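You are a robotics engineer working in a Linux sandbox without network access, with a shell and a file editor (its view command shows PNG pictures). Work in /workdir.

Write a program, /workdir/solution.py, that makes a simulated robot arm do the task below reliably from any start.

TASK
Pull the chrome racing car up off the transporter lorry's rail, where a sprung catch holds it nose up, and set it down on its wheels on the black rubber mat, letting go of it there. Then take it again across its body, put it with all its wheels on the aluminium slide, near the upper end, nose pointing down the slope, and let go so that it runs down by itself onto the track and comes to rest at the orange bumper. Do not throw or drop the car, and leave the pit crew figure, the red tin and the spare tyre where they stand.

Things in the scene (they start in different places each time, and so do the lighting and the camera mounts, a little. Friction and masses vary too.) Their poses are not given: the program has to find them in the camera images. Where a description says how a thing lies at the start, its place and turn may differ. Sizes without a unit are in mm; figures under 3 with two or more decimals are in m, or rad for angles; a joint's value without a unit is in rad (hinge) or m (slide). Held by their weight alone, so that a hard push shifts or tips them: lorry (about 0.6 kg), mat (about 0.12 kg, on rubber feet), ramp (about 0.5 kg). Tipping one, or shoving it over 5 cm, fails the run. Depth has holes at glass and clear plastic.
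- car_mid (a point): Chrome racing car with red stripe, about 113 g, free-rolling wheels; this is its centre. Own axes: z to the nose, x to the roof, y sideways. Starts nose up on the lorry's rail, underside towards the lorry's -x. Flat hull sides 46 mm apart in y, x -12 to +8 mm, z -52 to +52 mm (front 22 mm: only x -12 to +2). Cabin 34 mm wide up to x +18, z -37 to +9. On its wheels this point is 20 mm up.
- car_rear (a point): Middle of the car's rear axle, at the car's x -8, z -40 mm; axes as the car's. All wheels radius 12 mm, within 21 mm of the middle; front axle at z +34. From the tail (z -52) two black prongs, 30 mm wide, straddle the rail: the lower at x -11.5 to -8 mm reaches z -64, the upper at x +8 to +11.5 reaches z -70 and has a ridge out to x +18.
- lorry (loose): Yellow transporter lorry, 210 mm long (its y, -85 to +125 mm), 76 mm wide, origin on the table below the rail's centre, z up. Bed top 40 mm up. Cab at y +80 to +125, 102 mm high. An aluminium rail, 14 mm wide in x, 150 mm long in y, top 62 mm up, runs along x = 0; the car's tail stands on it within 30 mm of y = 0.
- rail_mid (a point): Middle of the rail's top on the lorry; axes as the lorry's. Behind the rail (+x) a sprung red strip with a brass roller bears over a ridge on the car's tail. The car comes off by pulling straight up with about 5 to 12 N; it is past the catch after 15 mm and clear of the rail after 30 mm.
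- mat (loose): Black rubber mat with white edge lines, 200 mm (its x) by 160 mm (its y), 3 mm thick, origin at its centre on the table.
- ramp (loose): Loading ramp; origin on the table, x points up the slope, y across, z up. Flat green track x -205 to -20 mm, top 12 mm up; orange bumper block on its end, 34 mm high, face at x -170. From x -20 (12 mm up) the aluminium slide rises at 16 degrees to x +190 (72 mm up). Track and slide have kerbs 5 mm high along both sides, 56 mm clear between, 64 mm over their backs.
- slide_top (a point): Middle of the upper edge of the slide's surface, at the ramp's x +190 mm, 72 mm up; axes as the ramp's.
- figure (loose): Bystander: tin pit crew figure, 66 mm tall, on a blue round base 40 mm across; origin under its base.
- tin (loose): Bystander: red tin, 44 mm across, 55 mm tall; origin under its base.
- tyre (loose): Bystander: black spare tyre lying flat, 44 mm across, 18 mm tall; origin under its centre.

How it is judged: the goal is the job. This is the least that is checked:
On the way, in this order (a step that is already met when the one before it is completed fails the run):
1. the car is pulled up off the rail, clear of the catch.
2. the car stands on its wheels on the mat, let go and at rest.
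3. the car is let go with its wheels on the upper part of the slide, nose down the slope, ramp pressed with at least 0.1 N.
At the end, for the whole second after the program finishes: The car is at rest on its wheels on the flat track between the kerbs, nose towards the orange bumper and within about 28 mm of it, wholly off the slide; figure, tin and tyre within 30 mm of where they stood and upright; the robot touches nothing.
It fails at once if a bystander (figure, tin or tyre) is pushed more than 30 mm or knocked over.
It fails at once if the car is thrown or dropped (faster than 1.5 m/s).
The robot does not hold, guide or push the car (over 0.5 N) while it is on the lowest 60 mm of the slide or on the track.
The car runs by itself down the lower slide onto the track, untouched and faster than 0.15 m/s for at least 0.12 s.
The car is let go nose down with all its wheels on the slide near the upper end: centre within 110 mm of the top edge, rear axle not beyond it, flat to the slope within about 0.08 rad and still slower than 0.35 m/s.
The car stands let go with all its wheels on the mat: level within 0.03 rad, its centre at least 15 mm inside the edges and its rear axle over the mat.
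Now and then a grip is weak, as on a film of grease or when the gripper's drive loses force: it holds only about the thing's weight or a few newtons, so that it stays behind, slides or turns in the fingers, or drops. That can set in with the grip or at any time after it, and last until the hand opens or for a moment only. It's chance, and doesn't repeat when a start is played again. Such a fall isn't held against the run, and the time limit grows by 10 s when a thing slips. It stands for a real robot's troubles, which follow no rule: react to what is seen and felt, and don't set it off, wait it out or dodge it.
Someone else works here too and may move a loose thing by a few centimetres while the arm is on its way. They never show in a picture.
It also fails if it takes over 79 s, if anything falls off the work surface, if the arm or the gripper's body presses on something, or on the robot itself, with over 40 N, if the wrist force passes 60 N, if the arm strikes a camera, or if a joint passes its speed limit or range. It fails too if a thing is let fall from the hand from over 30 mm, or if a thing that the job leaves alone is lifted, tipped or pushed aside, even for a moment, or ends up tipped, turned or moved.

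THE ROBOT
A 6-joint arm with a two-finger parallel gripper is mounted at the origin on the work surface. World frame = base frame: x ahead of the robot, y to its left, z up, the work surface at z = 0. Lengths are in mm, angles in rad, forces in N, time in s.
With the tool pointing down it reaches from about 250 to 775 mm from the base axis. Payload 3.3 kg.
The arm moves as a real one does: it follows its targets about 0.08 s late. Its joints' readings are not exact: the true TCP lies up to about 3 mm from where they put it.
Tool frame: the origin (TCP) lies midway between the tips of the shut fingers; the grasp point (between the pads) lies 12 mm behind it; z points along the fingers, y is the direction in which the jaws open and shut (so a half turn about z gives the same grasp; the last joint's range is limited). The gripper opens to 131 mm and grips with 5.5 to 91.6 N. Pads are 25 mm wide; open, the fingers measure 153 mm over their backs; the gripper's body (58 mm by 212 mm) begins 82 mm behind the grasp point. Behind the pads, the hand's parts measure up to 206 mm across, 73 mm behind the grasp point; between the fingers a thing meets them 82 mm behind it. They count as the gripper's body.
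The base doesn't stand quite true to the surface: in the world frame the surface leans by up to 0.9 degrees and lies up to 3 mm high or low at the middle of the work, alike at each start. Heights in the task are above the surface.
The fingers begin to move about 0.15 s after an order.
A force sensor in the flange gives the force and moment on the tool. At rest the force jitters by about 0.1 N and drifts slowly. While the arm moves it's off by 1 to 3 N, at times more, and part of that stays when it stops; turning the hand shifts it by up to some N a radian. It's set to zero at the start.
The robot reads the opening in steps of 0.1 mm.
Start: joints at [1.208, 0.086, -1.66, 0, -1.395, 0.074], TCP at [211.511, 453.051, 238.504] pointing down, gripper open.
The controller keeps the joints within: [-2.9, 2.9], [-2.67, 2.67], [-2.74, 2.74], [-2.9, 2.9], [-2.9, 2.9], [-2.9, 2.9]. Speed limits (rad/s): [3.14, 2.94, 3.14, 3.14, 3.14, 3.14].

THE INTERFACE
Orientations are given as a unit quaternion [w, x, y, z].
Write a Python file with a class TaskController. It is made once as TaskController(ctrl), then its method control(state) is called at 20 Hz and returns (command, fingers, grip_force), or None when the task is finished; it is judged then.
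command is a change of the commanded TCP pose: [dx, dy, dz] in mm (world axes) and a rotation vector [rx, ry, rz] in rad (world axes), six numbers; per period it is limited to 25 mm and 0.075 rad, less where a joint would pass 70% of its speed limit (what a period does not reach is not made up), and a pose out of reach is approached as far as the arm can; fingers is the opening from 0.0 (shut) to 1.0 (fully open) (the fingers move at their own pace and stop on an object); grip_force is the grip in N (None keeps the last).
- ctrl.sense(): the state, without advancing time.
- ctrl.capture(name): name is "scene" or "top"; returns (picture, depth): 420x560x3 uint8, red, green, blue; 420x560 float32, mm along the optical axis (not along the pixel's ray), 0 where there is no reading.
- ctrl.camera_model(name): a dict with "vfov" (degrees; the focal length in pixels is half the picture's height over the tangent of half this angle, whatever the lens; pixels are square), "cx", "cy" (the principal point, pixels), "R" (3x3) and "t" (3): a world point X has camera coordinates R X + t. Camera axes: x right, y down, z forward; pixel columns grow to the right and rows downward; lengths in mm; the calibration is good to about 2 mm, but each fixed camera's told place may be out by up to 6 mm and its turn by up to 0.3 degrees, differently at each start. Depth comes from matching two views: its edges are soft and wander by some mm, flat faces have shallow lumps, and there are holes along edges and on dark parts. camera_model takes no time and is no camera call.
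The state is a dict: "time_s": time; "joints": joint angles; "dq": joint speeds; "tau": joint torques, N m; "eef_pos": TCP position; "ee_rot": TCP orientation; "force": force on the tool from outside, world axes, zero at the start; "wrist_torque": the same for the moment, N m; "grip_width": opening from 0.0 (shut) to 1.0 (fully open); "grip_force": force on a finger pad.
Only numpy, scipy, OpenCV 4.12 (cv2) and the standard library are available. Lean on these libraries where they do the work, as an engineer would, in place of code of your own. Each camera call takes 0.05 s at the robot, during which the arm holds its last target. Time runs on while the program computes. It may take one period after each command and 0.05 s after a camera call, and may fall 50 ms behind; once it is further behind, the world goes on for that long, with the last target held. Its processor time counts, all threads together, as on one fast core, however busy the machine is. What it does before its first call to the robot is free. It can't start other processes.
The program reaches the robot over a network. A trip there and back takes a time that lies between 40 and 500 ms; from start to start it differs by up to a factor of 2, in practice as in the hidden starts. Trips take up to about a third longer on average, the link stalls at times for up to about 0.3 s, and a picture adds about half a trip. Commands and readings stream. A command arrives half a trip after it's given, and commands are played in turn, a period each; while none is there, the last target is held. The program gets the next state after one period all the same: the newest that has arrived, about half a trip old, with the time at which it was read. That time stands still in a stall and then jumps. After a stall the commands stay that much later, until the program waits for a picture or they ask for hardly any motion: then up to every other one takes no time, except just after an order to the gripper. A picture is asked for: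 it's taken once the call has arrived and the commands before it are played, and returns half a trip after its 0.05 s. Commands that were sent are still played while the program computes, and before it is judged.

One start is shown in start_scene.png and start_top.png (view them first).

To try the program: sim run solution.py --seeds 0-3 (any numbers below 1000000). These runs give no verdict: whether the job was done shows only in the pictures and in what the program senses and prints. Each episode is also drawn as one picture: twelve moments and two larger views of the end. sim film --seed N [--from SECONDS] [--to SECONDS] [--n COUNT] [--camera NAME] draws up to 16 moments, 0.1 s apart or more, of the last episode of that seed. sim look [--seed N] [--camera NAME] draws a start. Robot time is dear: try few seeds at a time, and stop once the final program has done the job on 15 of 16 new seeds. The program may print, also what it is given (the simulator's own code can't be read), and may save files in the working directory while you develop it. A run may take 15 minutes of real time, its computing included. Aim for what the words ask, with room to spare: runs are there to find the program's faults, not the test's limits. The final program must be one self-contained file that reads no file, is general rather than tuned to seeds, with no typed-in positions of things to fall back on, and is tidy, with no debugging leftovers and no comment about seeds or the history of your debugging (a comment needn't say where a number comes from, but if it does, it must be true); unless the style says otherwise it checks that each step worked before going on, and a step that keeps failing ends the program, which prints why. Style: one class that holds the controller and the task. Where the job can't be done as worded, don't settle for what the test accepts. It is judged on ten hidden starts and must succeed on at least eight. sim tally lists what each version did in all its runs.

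View /workdir/start_scene.png

View /workdir/start_top.png

```bash
cd /workdir; ls -la; sim --help; sim run --help; sim look --help; sim film --help; nproc; python3 -c "import matplotlib; print('mpl')"
```

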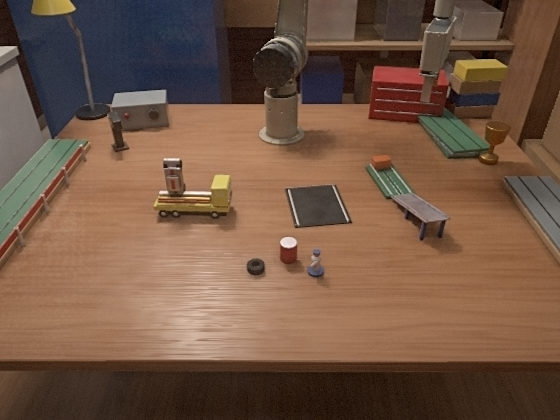

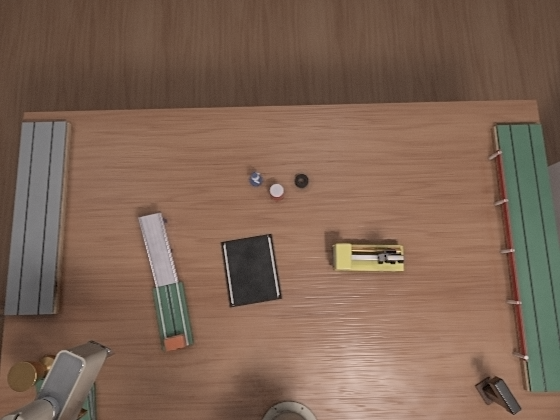

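```text
total 604
drwxr-xr-x  3 agent agent   4096 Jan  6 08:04 .
drwxr-xr-x 23 root  root    4096 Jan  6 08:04 ..
drwxr-xr-x  2 agent agent   4096 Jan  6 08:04 pics
-rw-r--r--  1 agent agent 318435 Jan  1  1970 start_scene.png
-rw-r--r--  1 agent agent 286265 Jan  1  1970 start_top.png
usage: sim [-h] {run,look,film,tally} ...

positional arguments:
  {run,look,film,tally}

options:
  -h, --help            show this help message and exit
usage: sim run [-h] [--seeds SEEDS] [--film] program

positional arguments:
  program

options:
  -h, --help     show this help message and exit
  --seeds SEEDS
  --film
usage: sim look [-h] [--seed SEED] [--camera CAMERA]

options:
  -h, --help       show this help message and exit
  --seed SEED
  --camera CAMERA
usage: sim film [-h] [--seed SEED] [--from START] [--to STOP] [--n N]
                [--camera CAMERA]

options:
  -h, --help       show this help message and exit
  --seed SEED
  --from START
  --to STOP
  --n N
  --camera CAMERA
4
Traceback (most recent call last):
  File "<string>", line 1, in <module>
    import matplotlib; print('mpl')
    ^^^^^^^^^^^^^^^^^
ModuleNotFoundError: No module named 'matplotlib'
```

```bash
cd /workdir; mkdir -p data; cat > probe.py <<'E'
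import numpy as np, pickle, time, os
class TaskController:
    def __init__(s, ctrl):
        s.c=ctrl
    def control(s, st):
        d={'st':st}
        print(st)
        for n in ('top','scene'):
            d[n]=[]
            for k in range(2):
                d[n].append(s.c.capture(n)); print(s.c.sense()['time_s'])
            d[n+'_m']=s.c.camera_model(n); print(d[n+'_m'])
        k=len(os.listdir('/workdir/data'))
        pickle.dump(d,open('/workdir/data/p%d_%d.pkl'%(k,os.getpid()),'wb'))
        return None
E
sim run probe.py --seeds 0-5; ls data pics; sim tally
```

```text
seed 0: ran (1.8 s)
  peaks (forces smoothed over 0.04 s; joint_speed as a share of its limit): {'wrist_N': 0.03, 'joint_speed': 0.0}
  printed:
    {'time_s': 0.0, 'joints': array([ 1.20798945e+00,  8.64938855e-02, -1.66076785e+00,  1.19809719e-04,
           -1.39519801e+00,  7.39679455e-02]), 'dq': array([ 0.00140952, -0.00079138, -0.00303568, -0.00099994, -0.00193533,
           -0.00015394]), 'tau': array([-7.37096855e-02, -2.25650553e+01,  1.90703378e+01, -9.97043095e-01,
           -1.61758424e-02,  2.85686761e-03]), 'eef_pos': array([211.3999911 , 452.85983244, 238.08451032]), 'ee_rot': array([ 2.11978617e-04,  8.43515859e-01,  5.37104090e-01, -3.82758990e-04]), 'force': array([0., 0., 0.]), 'wrist_torque': array([-6.27189659e-05, -8.82475888e-04,  5.33818842e-04]), 'grip_force': 0.0, 'grip_width': 0.9998932764140877}
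    0.1
    0.2333
    {'vfov': 56.265276324006514, 'cx': 278.89719004475813, 'cy': 207.45577417522264, 'R': array([[ 0.01092669, -0.99991853, -0.00659869],
           [-0.98610692, -0.00968141, -0.16582944],
           [ 0.16575205,  0.00831898, -0.98613237]]), 't': array([ -11.16483153,  629.98800624, 1144.81066235])}
    0.3583
    0.475
    {'vfov': 49.73439866172653, 'cx': 279.7995303245279, 'cy': 208.6939083158698, 'R': array([[ 2.17836943e-02,  9.99658493e-01,  1.44349508e-02],
           [ 5.67365568e-01, -4.72789759e-04, -8.23465900e-01],
           [-8.23177856e-01,  2.61280235e-02, -5.67182108e-01]]), 't': array([  -5.89044539, -277.05362329, 1728.19972384])}
seed 1: ran (1.97 s)
  peaks (forces smoothed over 0.04 s; joint_speed as a share of its limit): {'wrist_N': 0.03, 'joint_speed': 0.0}
  printed:
    {'time_s': 0.0, 'joints': array([ 1.20800441e+00,  8.65075942e-02, -1.66078871e+00,  1.04920225e-04,
           -1.39519378e+00,  7.40075114e-02]), 'dq': array([-4.81594525e-04,  5.41730152e-04, -2.63233603e-03,  2.44078519e-05,
            3.32706227e-03,  2.23221558e-03]), 'tau': array([-7.21837913e-02, -2.25742824e+01,  1.90738204e+01, -9.95998119e-01,
           -8.40022544e-03,  6.59489095e-03]), 'eef_pos': array([211.39516869, 452.85374734, 238.06872431]), 'ee_rot': array([ 2.26936788e-04,  8.43521763e-01,  5.37094807e-01, -3.90530196e-04]), 'force': array([0., 0., 0.]), 'wrist_torque': array([0.0102284 , 0.00681854, 0.00385417]), 'grip_force': 0.0, 'grip_width': 0.9998932764140877}
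    0.125
    0.3
    {'vfov': 56.265276324006514, 'cx': 278.89719004475813, 'cy': 207.45577417522264, 'R': array([[ 0.01419854, -0.99970717,  0.01959545],
           [-0.98518269, -0.0173368 , -0.17062973],
           [ 0.17091949, -0.01688241, -0.98514035]]), 't': array([ -23.72054689,  632.02153044, 1123.76015351])}
    0.4667
    0.6333
    {'vfov': 49.73439866172653, 'cx': 279.7995303245279, 'cy': 208.6939083158698, 'R': array([[ 0.01422865,  0.99985875, -0.00894625],
           [ 0.59094389, -0.01562624, -0.80656131],
           [-0.80658717,  0.00618955, -0.59108275]]), 't': array([   3.12963223, -317.42687377, 1706.63495432])}
seed 2: ran (1.88 s)
  peaks (forces smoothed over 0.04 s; joint_speed as a share of its limit): {'wrist_N': 0.03, 'joint_speed': 0.0}
  printed:
    {'time_s': 0.0, 'joints': array([ 1.20802454e+00,  8.65081062e-02, -1.66077909e+00,  1.18414804e-04,
           -1.39521006e+00,  7.40195121e-02]), 'dq': array([-0.00082262, -0.00116569,  0.00144198,  0.00112491,  0.00200197,
           -0.00216479]), 'tau': array([-7.36844075e-02, -2.25804849e+01,  1.90700628e+01, -9.97183371e-01,
           -1.55373600e-02, -5.02638590e-03]), 'eef_pos': array([211.38113487, 452.8580937 , 238.07227393]), 'ee_rot': array([ 2.23761310e-04,  8.43520211e-01,  5.37097240e-01, -3.97370862e-04]), 'force': array([0., 0., 0.]), 'wrist_torque': array([-0.00015702,  0.00148596,  0.00112055]), 'grip_force': 0.0, 'grip_width': 0.9998932764140877}
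    0.1167
    0.2667
    {'vfov': 56.265276324006514, 'cx': 278.89719004475813, 'cy': 207.45577417522264, 'R': array([[ 0.00224821, -0.99928133, -0.03783874],
           [-0.9862636 ,  0.00403388, -0.16512975],
           [ 0.16516371,  0.03769022, -0.98554574]]), 't': array([  22.62848089,  623.81017175, 1128.86704095])}
    0.4
    0.55
    {'vfov': 49.73439866172653, 'cx': 279.7995303245279, 'cy': 208.6939083158698, 'R': array([[ 0.00877379,  0.99969164,  0.02323031],
           [ 0.56894142,  0.01411387, -0.82225693],
           [-0.82233124,  0.020431  , -0.56864215]]), 't': array([ -17.854987  , -268.90412728, 1701.6211068 ])}
seed 3: ran (1.82 s)
  peaks (forces smoothed over 0.04 s; joint_speed as a share of its limit): {'wrist_N': 0.03, 'joint_speed': 0.0}
  printed:
    {'time_s': 0.0, 'joints': array([ 1.20801003e+00,  8.65054147e-02, -1.66079403e+00,  1.16714882e-04,
           -1.39517365e+00,  7.39996296e-02]), 'dq': array([-1.27298787e-03,  1.42602834e-03,  2.21119655e-06,  1.66928630e-03,
           -1.95318037e-04, -1.52258050e-03]), 'tau': array([-7.95737379e-02, -2.25909058e+01,  1.90684776e+01, -9.89289091e-01,
           -1.22169030e-02, -9.66821096e-04]), 'eef_pos': array([211.39050831, 452.86076897, 238.0667478 ]), 'ee_rot': array([ 2.17202139e-04,  8.43518693e-01,  5.37099635e-01, -3.87192886e-04]), 'force': array([0., 0., 0.]), 'wrist_torque': array([-0.00805225,  0.0012612 ,  0.00613843]), 'grip_force': 0.0, 'grip_width': 0.9998932764140877}
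    0.1083
    0.2333
    {'vfov': 56.265276324006514, 'cx': 278.89719004475813, 'cy': 207.45577417522264, 'R': array([[ 0.01481437, -0.99982489, -0.01143301],
           [-0.99201787, -0.01326477, -0.12539775],
           [ 0.12522414,  0.01319944, -0.99204067]]), 't': array([ -18.69325839,  610.37310657, 1182.31847455])}
    0.3667
    0.4917
    {'vfov': 49.73439866172653, 'cx': 279.7995303245279, 'cy': 208.6939083158698, 'R': array([[-0.00390833,  0.99998722,  0.00320755],
           [ 0.56089059,  0.00484766, -0.82787575],
           [-0.82788071, -0.00143653, -0.56090236]]), 't': array([  17.07176418, -261.33900771, 1718.60870381])}
seed 4: ran (1.9 s)
  peaks (forces smoothed over 0.04 s; joint_speed as a share of its limit): {'wrist_N': 0.03, 'joint_speed': 0.0}
  printed:
    {'time_s': 0.0, 'joints': array([ 1.20800793e+00,  8.65082240e-02, -1.66078331e+00,  1.28709115e-04,
           -1.39519066e+00,  7.39986099e-02]), 'dq': array([-0.00025688,  0.00070723, -0.00107492, -0.00108246, -0.00091728,
            0.00049657]), 'tau': array([-7.49115504e-02, -2.25859445e+01,  1.90684461e+01, -9.94392955e-01,
           -2.18302054e-02, -3.80828447e-03]), 'eef_pos': array([211.38707264, 452.86035862, 238.06973616]), 'ee_rot': array([ 2.15191459e-04,  8.43519545e-01,  5.37098292e-01, -3.94372957e-04]), 'force': array([0., 0., 0.]), 'wrist_torque': array([ 0.00142841, -0.00267159,  0.01250175]), 'grip_force': 0.0, 'grip_width': 0.9998932764140877}
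    0.1167
    0.275
    {'vfov': 56.265276324006514, 'cx': 278.89719004475813, 'cy': 207.45577417522264, 'R': array([[-0.02704619, -0.99956609, -0.01166766],
           [-0.98582397,  0.02860417, -0.16532667],
           [ 0.16558867,  0.0070308 , -0.98616984]]), 't': array([   3.44503587,  646.80476288, 1147.80747256])}
    0.4167
    0.5667
    {'vfov': 49.73439866172653, 'cx': 279.7995303245279, 'cy': 208.6939083158698, 'R': array([[-0.0030209 ,  0.99972762,  0.02314201],
           [ 0.53247177,  0.02119668, -0.84618232],
           [-0.84644237,  0.00976624, -0.53239077]]), 't': array([  10.28632112, -220.0774011 , 1743.44137756])}
seed 5: ran (2.15 s)
  peaks (forces smoothed over 0.04 s; joint_speed as a share of its limit): {'wrist_N': 0.03, 'joint_speed': 0.0}
  printed:
    {'time_s': 0.0, 'joints': array([ 1.20801116e+00,  8.64923629e-02, -1.66078720e+00,  9.39035220e-05,
           -1.39518782e+00,  7.39798144e-02]), 'dq': array([ 0.00078511,  0.00294581, -0.00163031, -0.0023026 ,  0.00118776,
           -0.00019694]), 'tau': array([-7.42155375e-02, -2.25988410e+01,  1.90613982e+01, -9.91149764e-01,
           -2.37187705e-02,  3.31819315e-03]), 'eef_pos': array([211.39686616, 452.85705686, 238.07756059]), 'ee_rot': array([ 2.24492034e-04,  8.43511997e-01,  5.37110154e-01, -3.78192376e-04]), 'force': array([0., 0., 0.]), 'wrist_torque': array([-0.01203157, -0.00423164, -0.00102646]), 'grip_force': 0.0, 'grip_width': 0.9998932764140877}
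    0.1167
    0.4833
    {'vfov': 56.265276324006514, 'cx': 278.89719004475813, 'cy': 207.45577417522264, 'R': array([[-6.87554731e-03, -9.99975432e-01, -1.36440229e-03],
           [-9.87650841e-01,  7.00436076e-03, -1.56514394e-01],
           [ 1.56520106e-01,  2.71430947e-04, -9.87674735e-01]]), 't': array([ -10.26335218,  624.69065149, 1163.25786433])}
    0.6583
    0.8083
    {'vfov': 49.73439866172653, 'cx': 279.7995303245279, 'cy': 208.6939083158698, 'R': array([[-1.93610084e-04,  9.99987955e-01,  4.90433093e-03],
           [ 5.54824332e-01,  4.18766239e-03, -8.31956984e-01],
           [-8.31967501e-01,  2.55996687e-03, -5.54818460e-01]]), 't': array([  14.820629  , -260.252687  , 1740.09549635])}
6 run
data:
p0_864.pkl
p1_863.pkl
p2_866.pkl
p3_867.pkl
p4_1471.pkl
p5_1474.pkl

pics:
version 1, probe.py: 6 runs, on seeds 0-5; peak wrist force 0 N, highest fall 0 mm, largest shift of a thing to be left alone 0 mm
The program as it stands hasn't run.
```

```bash
cd /workdir; cat > v.py <<'E'
import numpy as np,pickle,glob,cv2
fs=sorted(glob.glob('data/p*.pkl'))
D=[pickle.load(open(f,'rb')) for f in fs]
def cloud(dep,m):
    f=210/np.tan(np.radians(m['vfov'])/2)
    v,u=np.mgrid[:420,:560]
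    P=np.stack([(u-m['cx'])/f*dep,(v-m['cy'])/f*dep,dep],-1)
    return (P-m['t'])@m['R']
if __name__=='__main__':
  for n in('top','scene'):
    cv2.imwrite(f'pics/all_{n}.png',np.vstack([np.hstack([d[n][0][0][...,::-1] for d in D[i:i+3]]) for i in(0,3)]))
  d=D[0];rows=[]
  for n,sl in(('top',np.s_[150:380,110:440]),('scene',np.s_[90:320,130:460])):
    im,dep=d[n][0];P=cloud(dep,d[n+'_m'])
    h=cv2.applyColorMap(np.clip((P[...,2]+15)*1.4,0,255).astype('u1'),cv2.COLORMAP_TURBO);h[dep==0]=0
    rows.append(np.hstack([cv2.resize(x[sl],None,fx=3,fy=3,interpolation=cv2.INTER_NEAREST) for x in(im[...,::-1],h)]))
  cv2.imwrite('pics/z.png',np.vstack(rows))
E
python3 v.py
```

View /workdir/pics/all_top.png

View /workdir/pics/all_scene.png

View /workdir/pics/z.png

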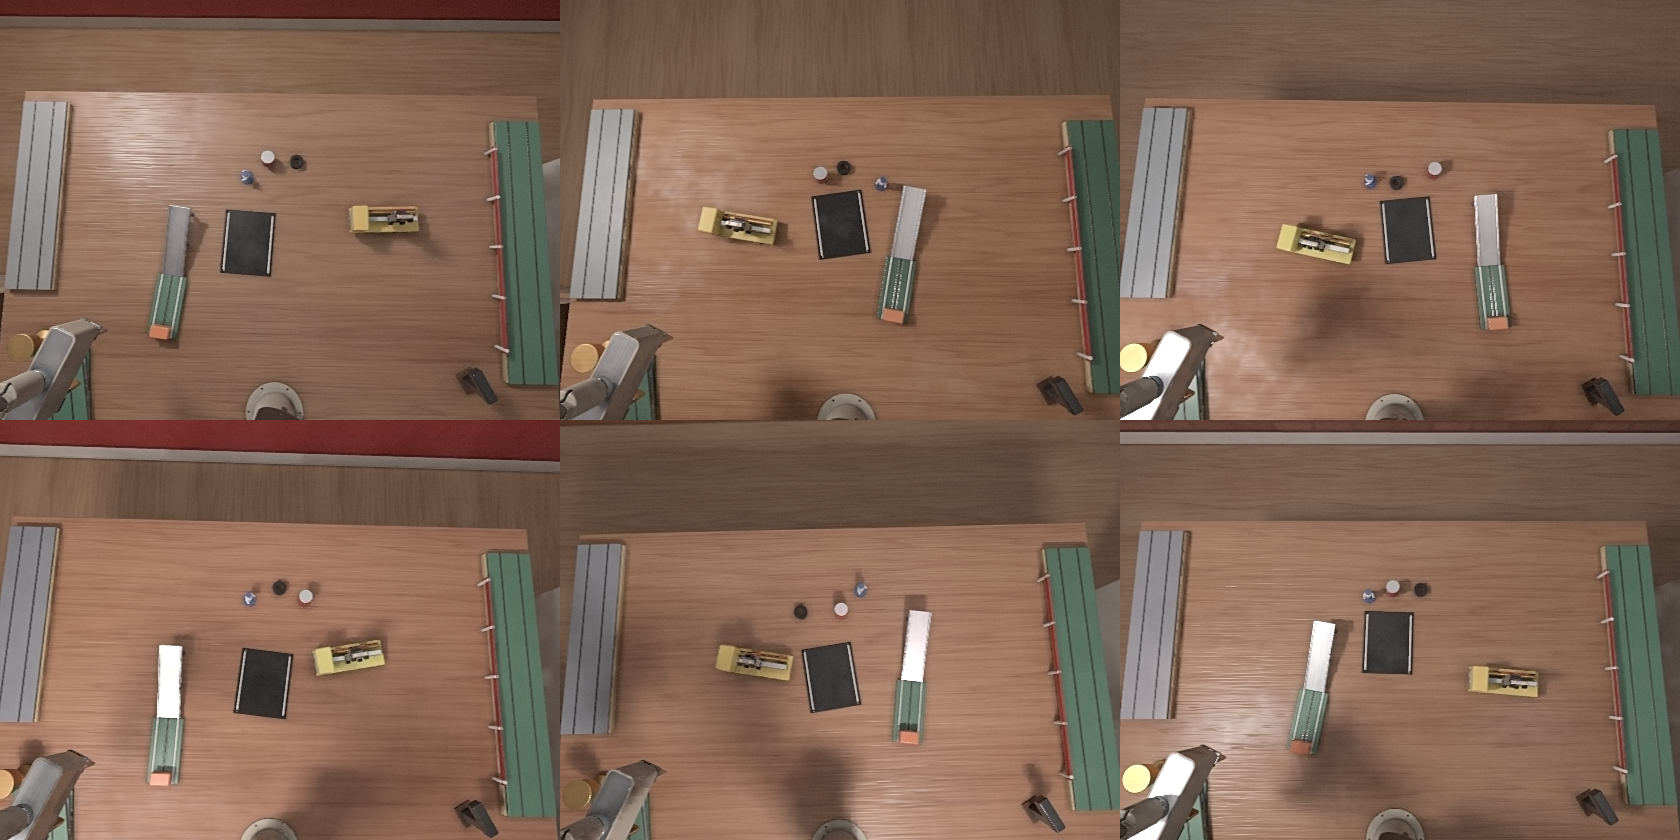

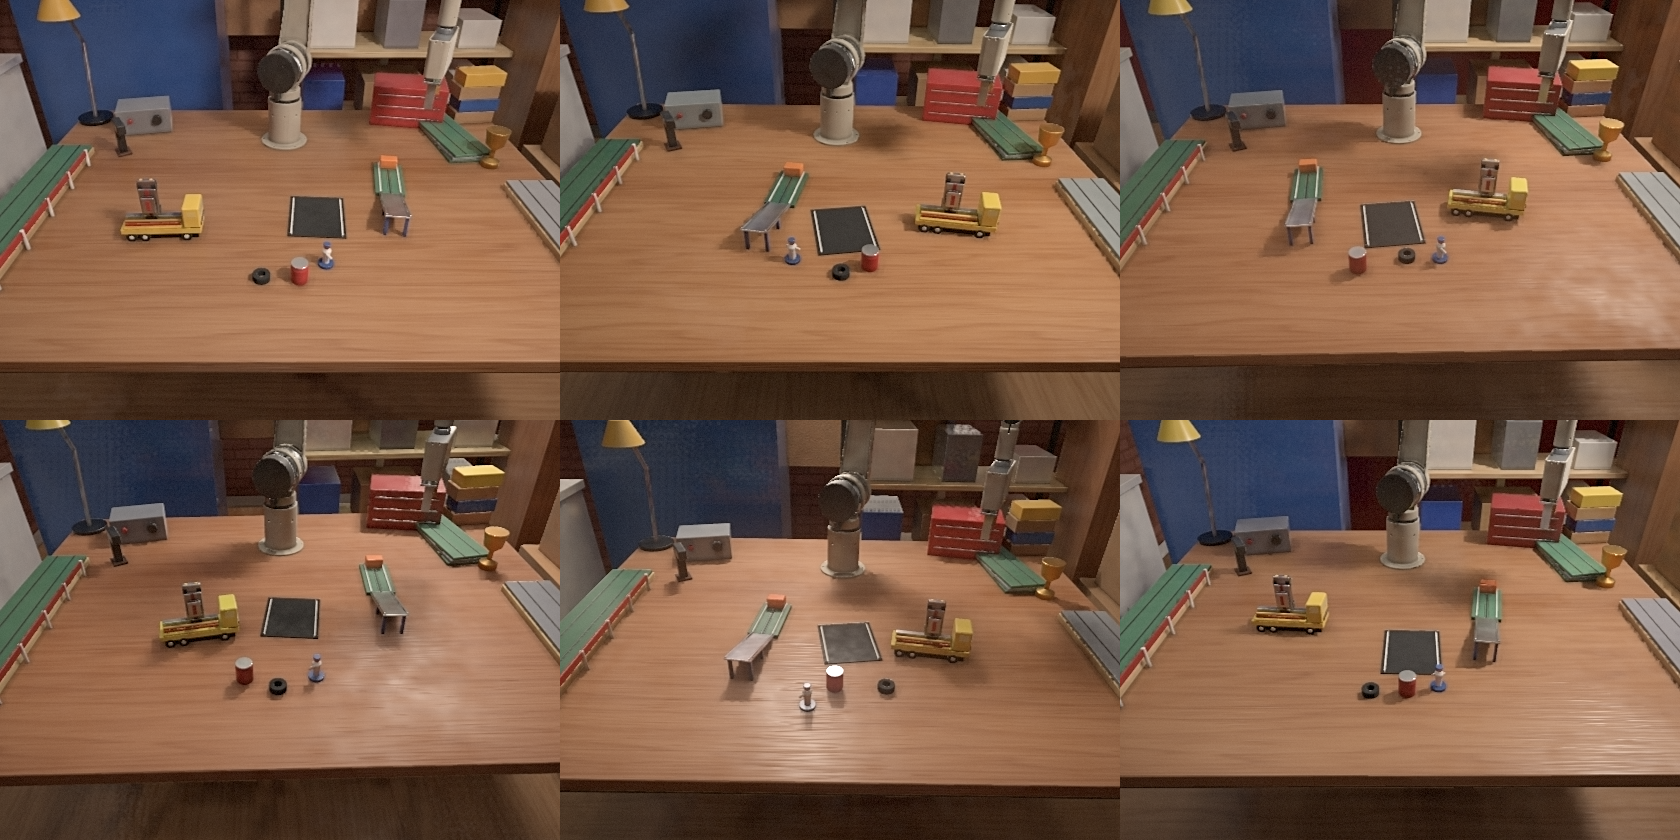

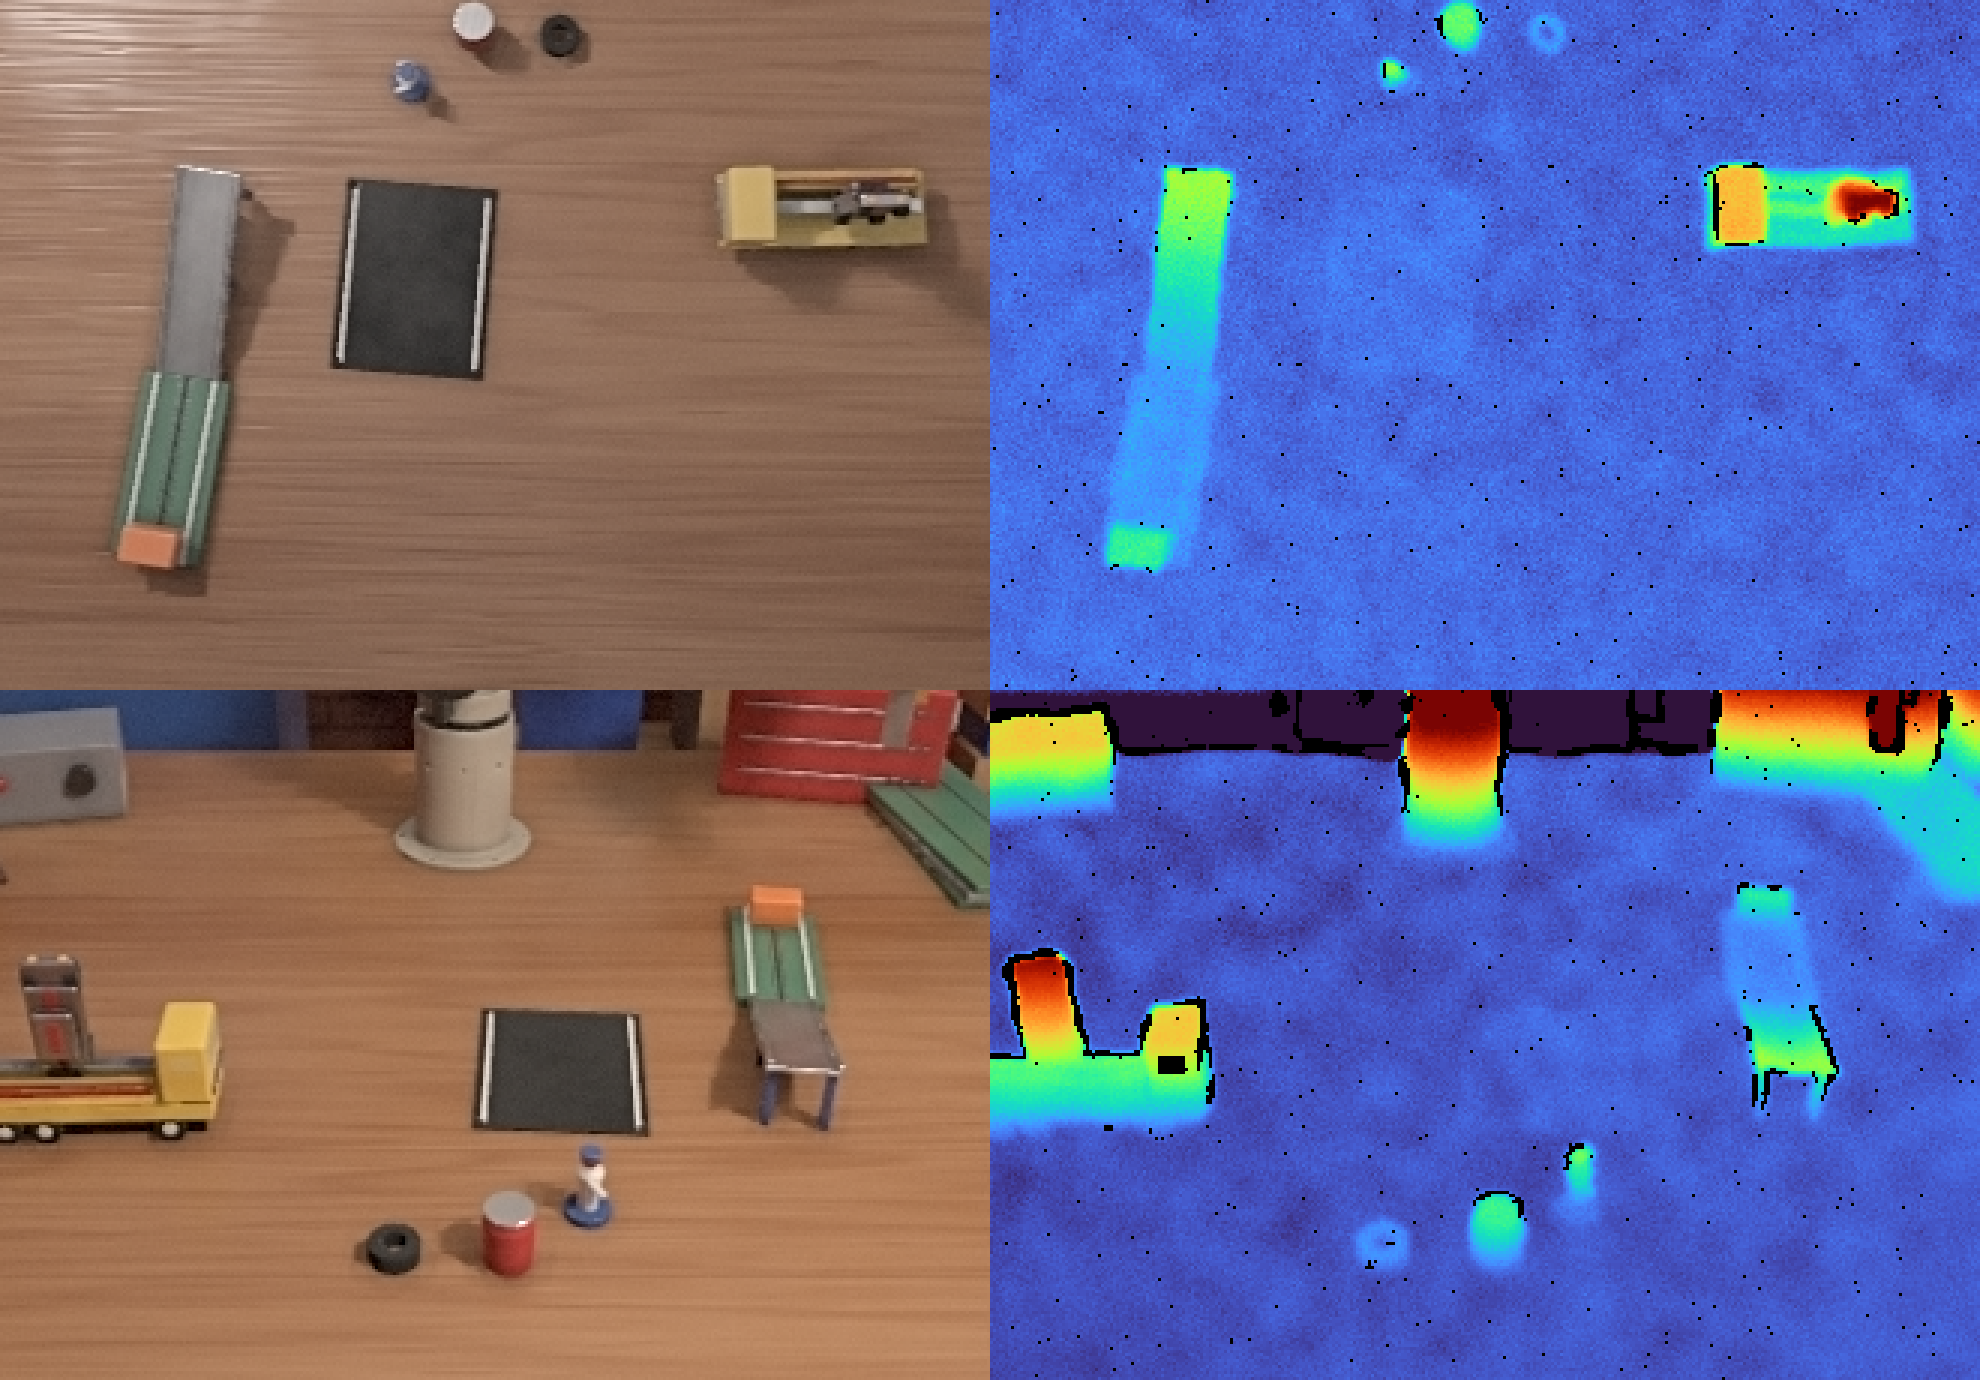

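```bash
cd /workdir; cat > v2.py <<'E'
from v import *
rows=[]
for d in D:
  for n in('top','scene'):
    m=d[n+'_m'];P=cloud(d[n][0][1],m);P2=cloud(d[n][1][1],m)
    k=(d[n][0][1]>0)&(d[n][1][1]>0)&(P[...,0]>150)&(P[...,0]<900)&(abs(P[...,1])<550)&(abs(P[...,2])<20)
    Q=P[k];A=np.c_[(Q[:,0]-500),Q[:,1],np.ones(len(Q))];w=np.ones(len(Q),bool)
    for i in range(5):
        c=np.linalg.lstsq(A[w],Q[w,2],rcond=None)[0];r=Q[:,2]-A@c;w=abs(r)<2.5*r[w].std()
    print(n,(-m['R'].T@m['t']).round(),np.degrees(c[:2]).round(2),c[2].round(1),'sd',r[w].std().round(2),'frame diff',((P-P2)[k][:,2].std()/1.414).round(2))
    if len(rows)<4:
      h=P[...,2]-(c[0]*(P[...,0]-500)+c[1]*P[...,1]+c[2])
      rows.append(cv2.applyColorMap(np.clip(128+h*16,0,255).astype('u1'),cv2.COLORMAP_TURBO))
cv2.imwrite('pics/z.png',np.vstack([np.hstack(rows[:2]),np.hstack(rows[2:])]))
# zooms
def proj(X,m):
    c=np.asarray(X)@m['R'].T+m['t'];f=210/np.tan(np.radians(m['vfov'])/2);return c[...,:2]/c[...,2:]*f+[m['cx'],m['cy']]
R=[]
for d in D[:6]:
    r=[]
    P=cloud(d['top'][0][1],d['top_m']);k=(P[...,2]>130)&(P[...,2]<190)&(P[...,0]>350)&(P[...,0]<800)&(abs(P[...,1])<500)
    c=np.median(P[k],0);print(c);c[2]=90
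    for n in('top','scene'):
        u,v=proj(c,d[n+'_m']).astype(int);im,dep=d[n][0];P=cloud(dep,d[n+'_m'])
        h=cv2.applyColorMap(np.clip((P[...,2]+15)*1.3,0,255).astype('u1'),cv2.COLORMAP_TURBO);h[dep==0]=0
        for x in(im[...,::-1],h): r.append(cv2.resize(x[v-32:v+32,u-48:u+48],None,fx=5,fy=5,interpolation=cv2.INTER_NEAREST))
    R.append(np.hstack(r))
cv2.imwrite('pics/z2.png',np.vstack(R[:5]))
E
python3 v2.py
```

View /workdir/pics/z.png

View /workdir/pics/z2.png

```text
top [ 458.  -26. 1249.] [-0.25  0.15] 7.2 sd 2.72 frame diff 2.62
scene [1569.  -13.  748.] [-0.14  0.33] 2.2 sd 2.1 frame diff 1.79
top [ 429.  -22. 1216.] [-0.08  0.5 ] 6.6 sd 2.62 frame diff 2.51
scene [1552.  -13.  747.] [-0.24  0.6 ] 4.4 sd 2.03 frame diff 1.79
top [ 432.  -15. 1233.] [-0.28  0.38] 6.5 sd 2.69 frame diff 2.57
scene [1580.  -39.  752.] [-0.27  0.61] 10.5 sd 2.13 frame diff 1.78
top [ 431.    6. 1215.] [-0.14  0.66] -2.3 sd 2.64 frame diff 2.57
scene [1564.  -19.  753.] [-0.11  0.53] -0.9 sd 2.12 frame diff 1.84
top [ 448.  -23. 1239.] [-0.2   0.47] -5.4 sd 2.71 frame diff 2.64
scene [1593.  -23.  742.] [-0.39  0.37] 8.3 sd 2.14 frame diff 1.78
top [ 435.  -15. 1247.] [-0.13  0.42] 0.6 sd 2.73 frame diff 2.61
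scene [1592.  -18.  749.] [-0.24  0.29] 0.2 sd 2.2 frame diff 1.85
[ 574.50781218 -349.2666687   158.20104383]
[560.8486432  300.77907057 159.81600789]
[512.53952086 231.44296813 160.57572792]
[ 543.07233016 -228.13178923  149.94226233]
[544.08573248 239.84243271 152.80964103]
[ 453.25810263 -337.21129682  154.63106347]
```

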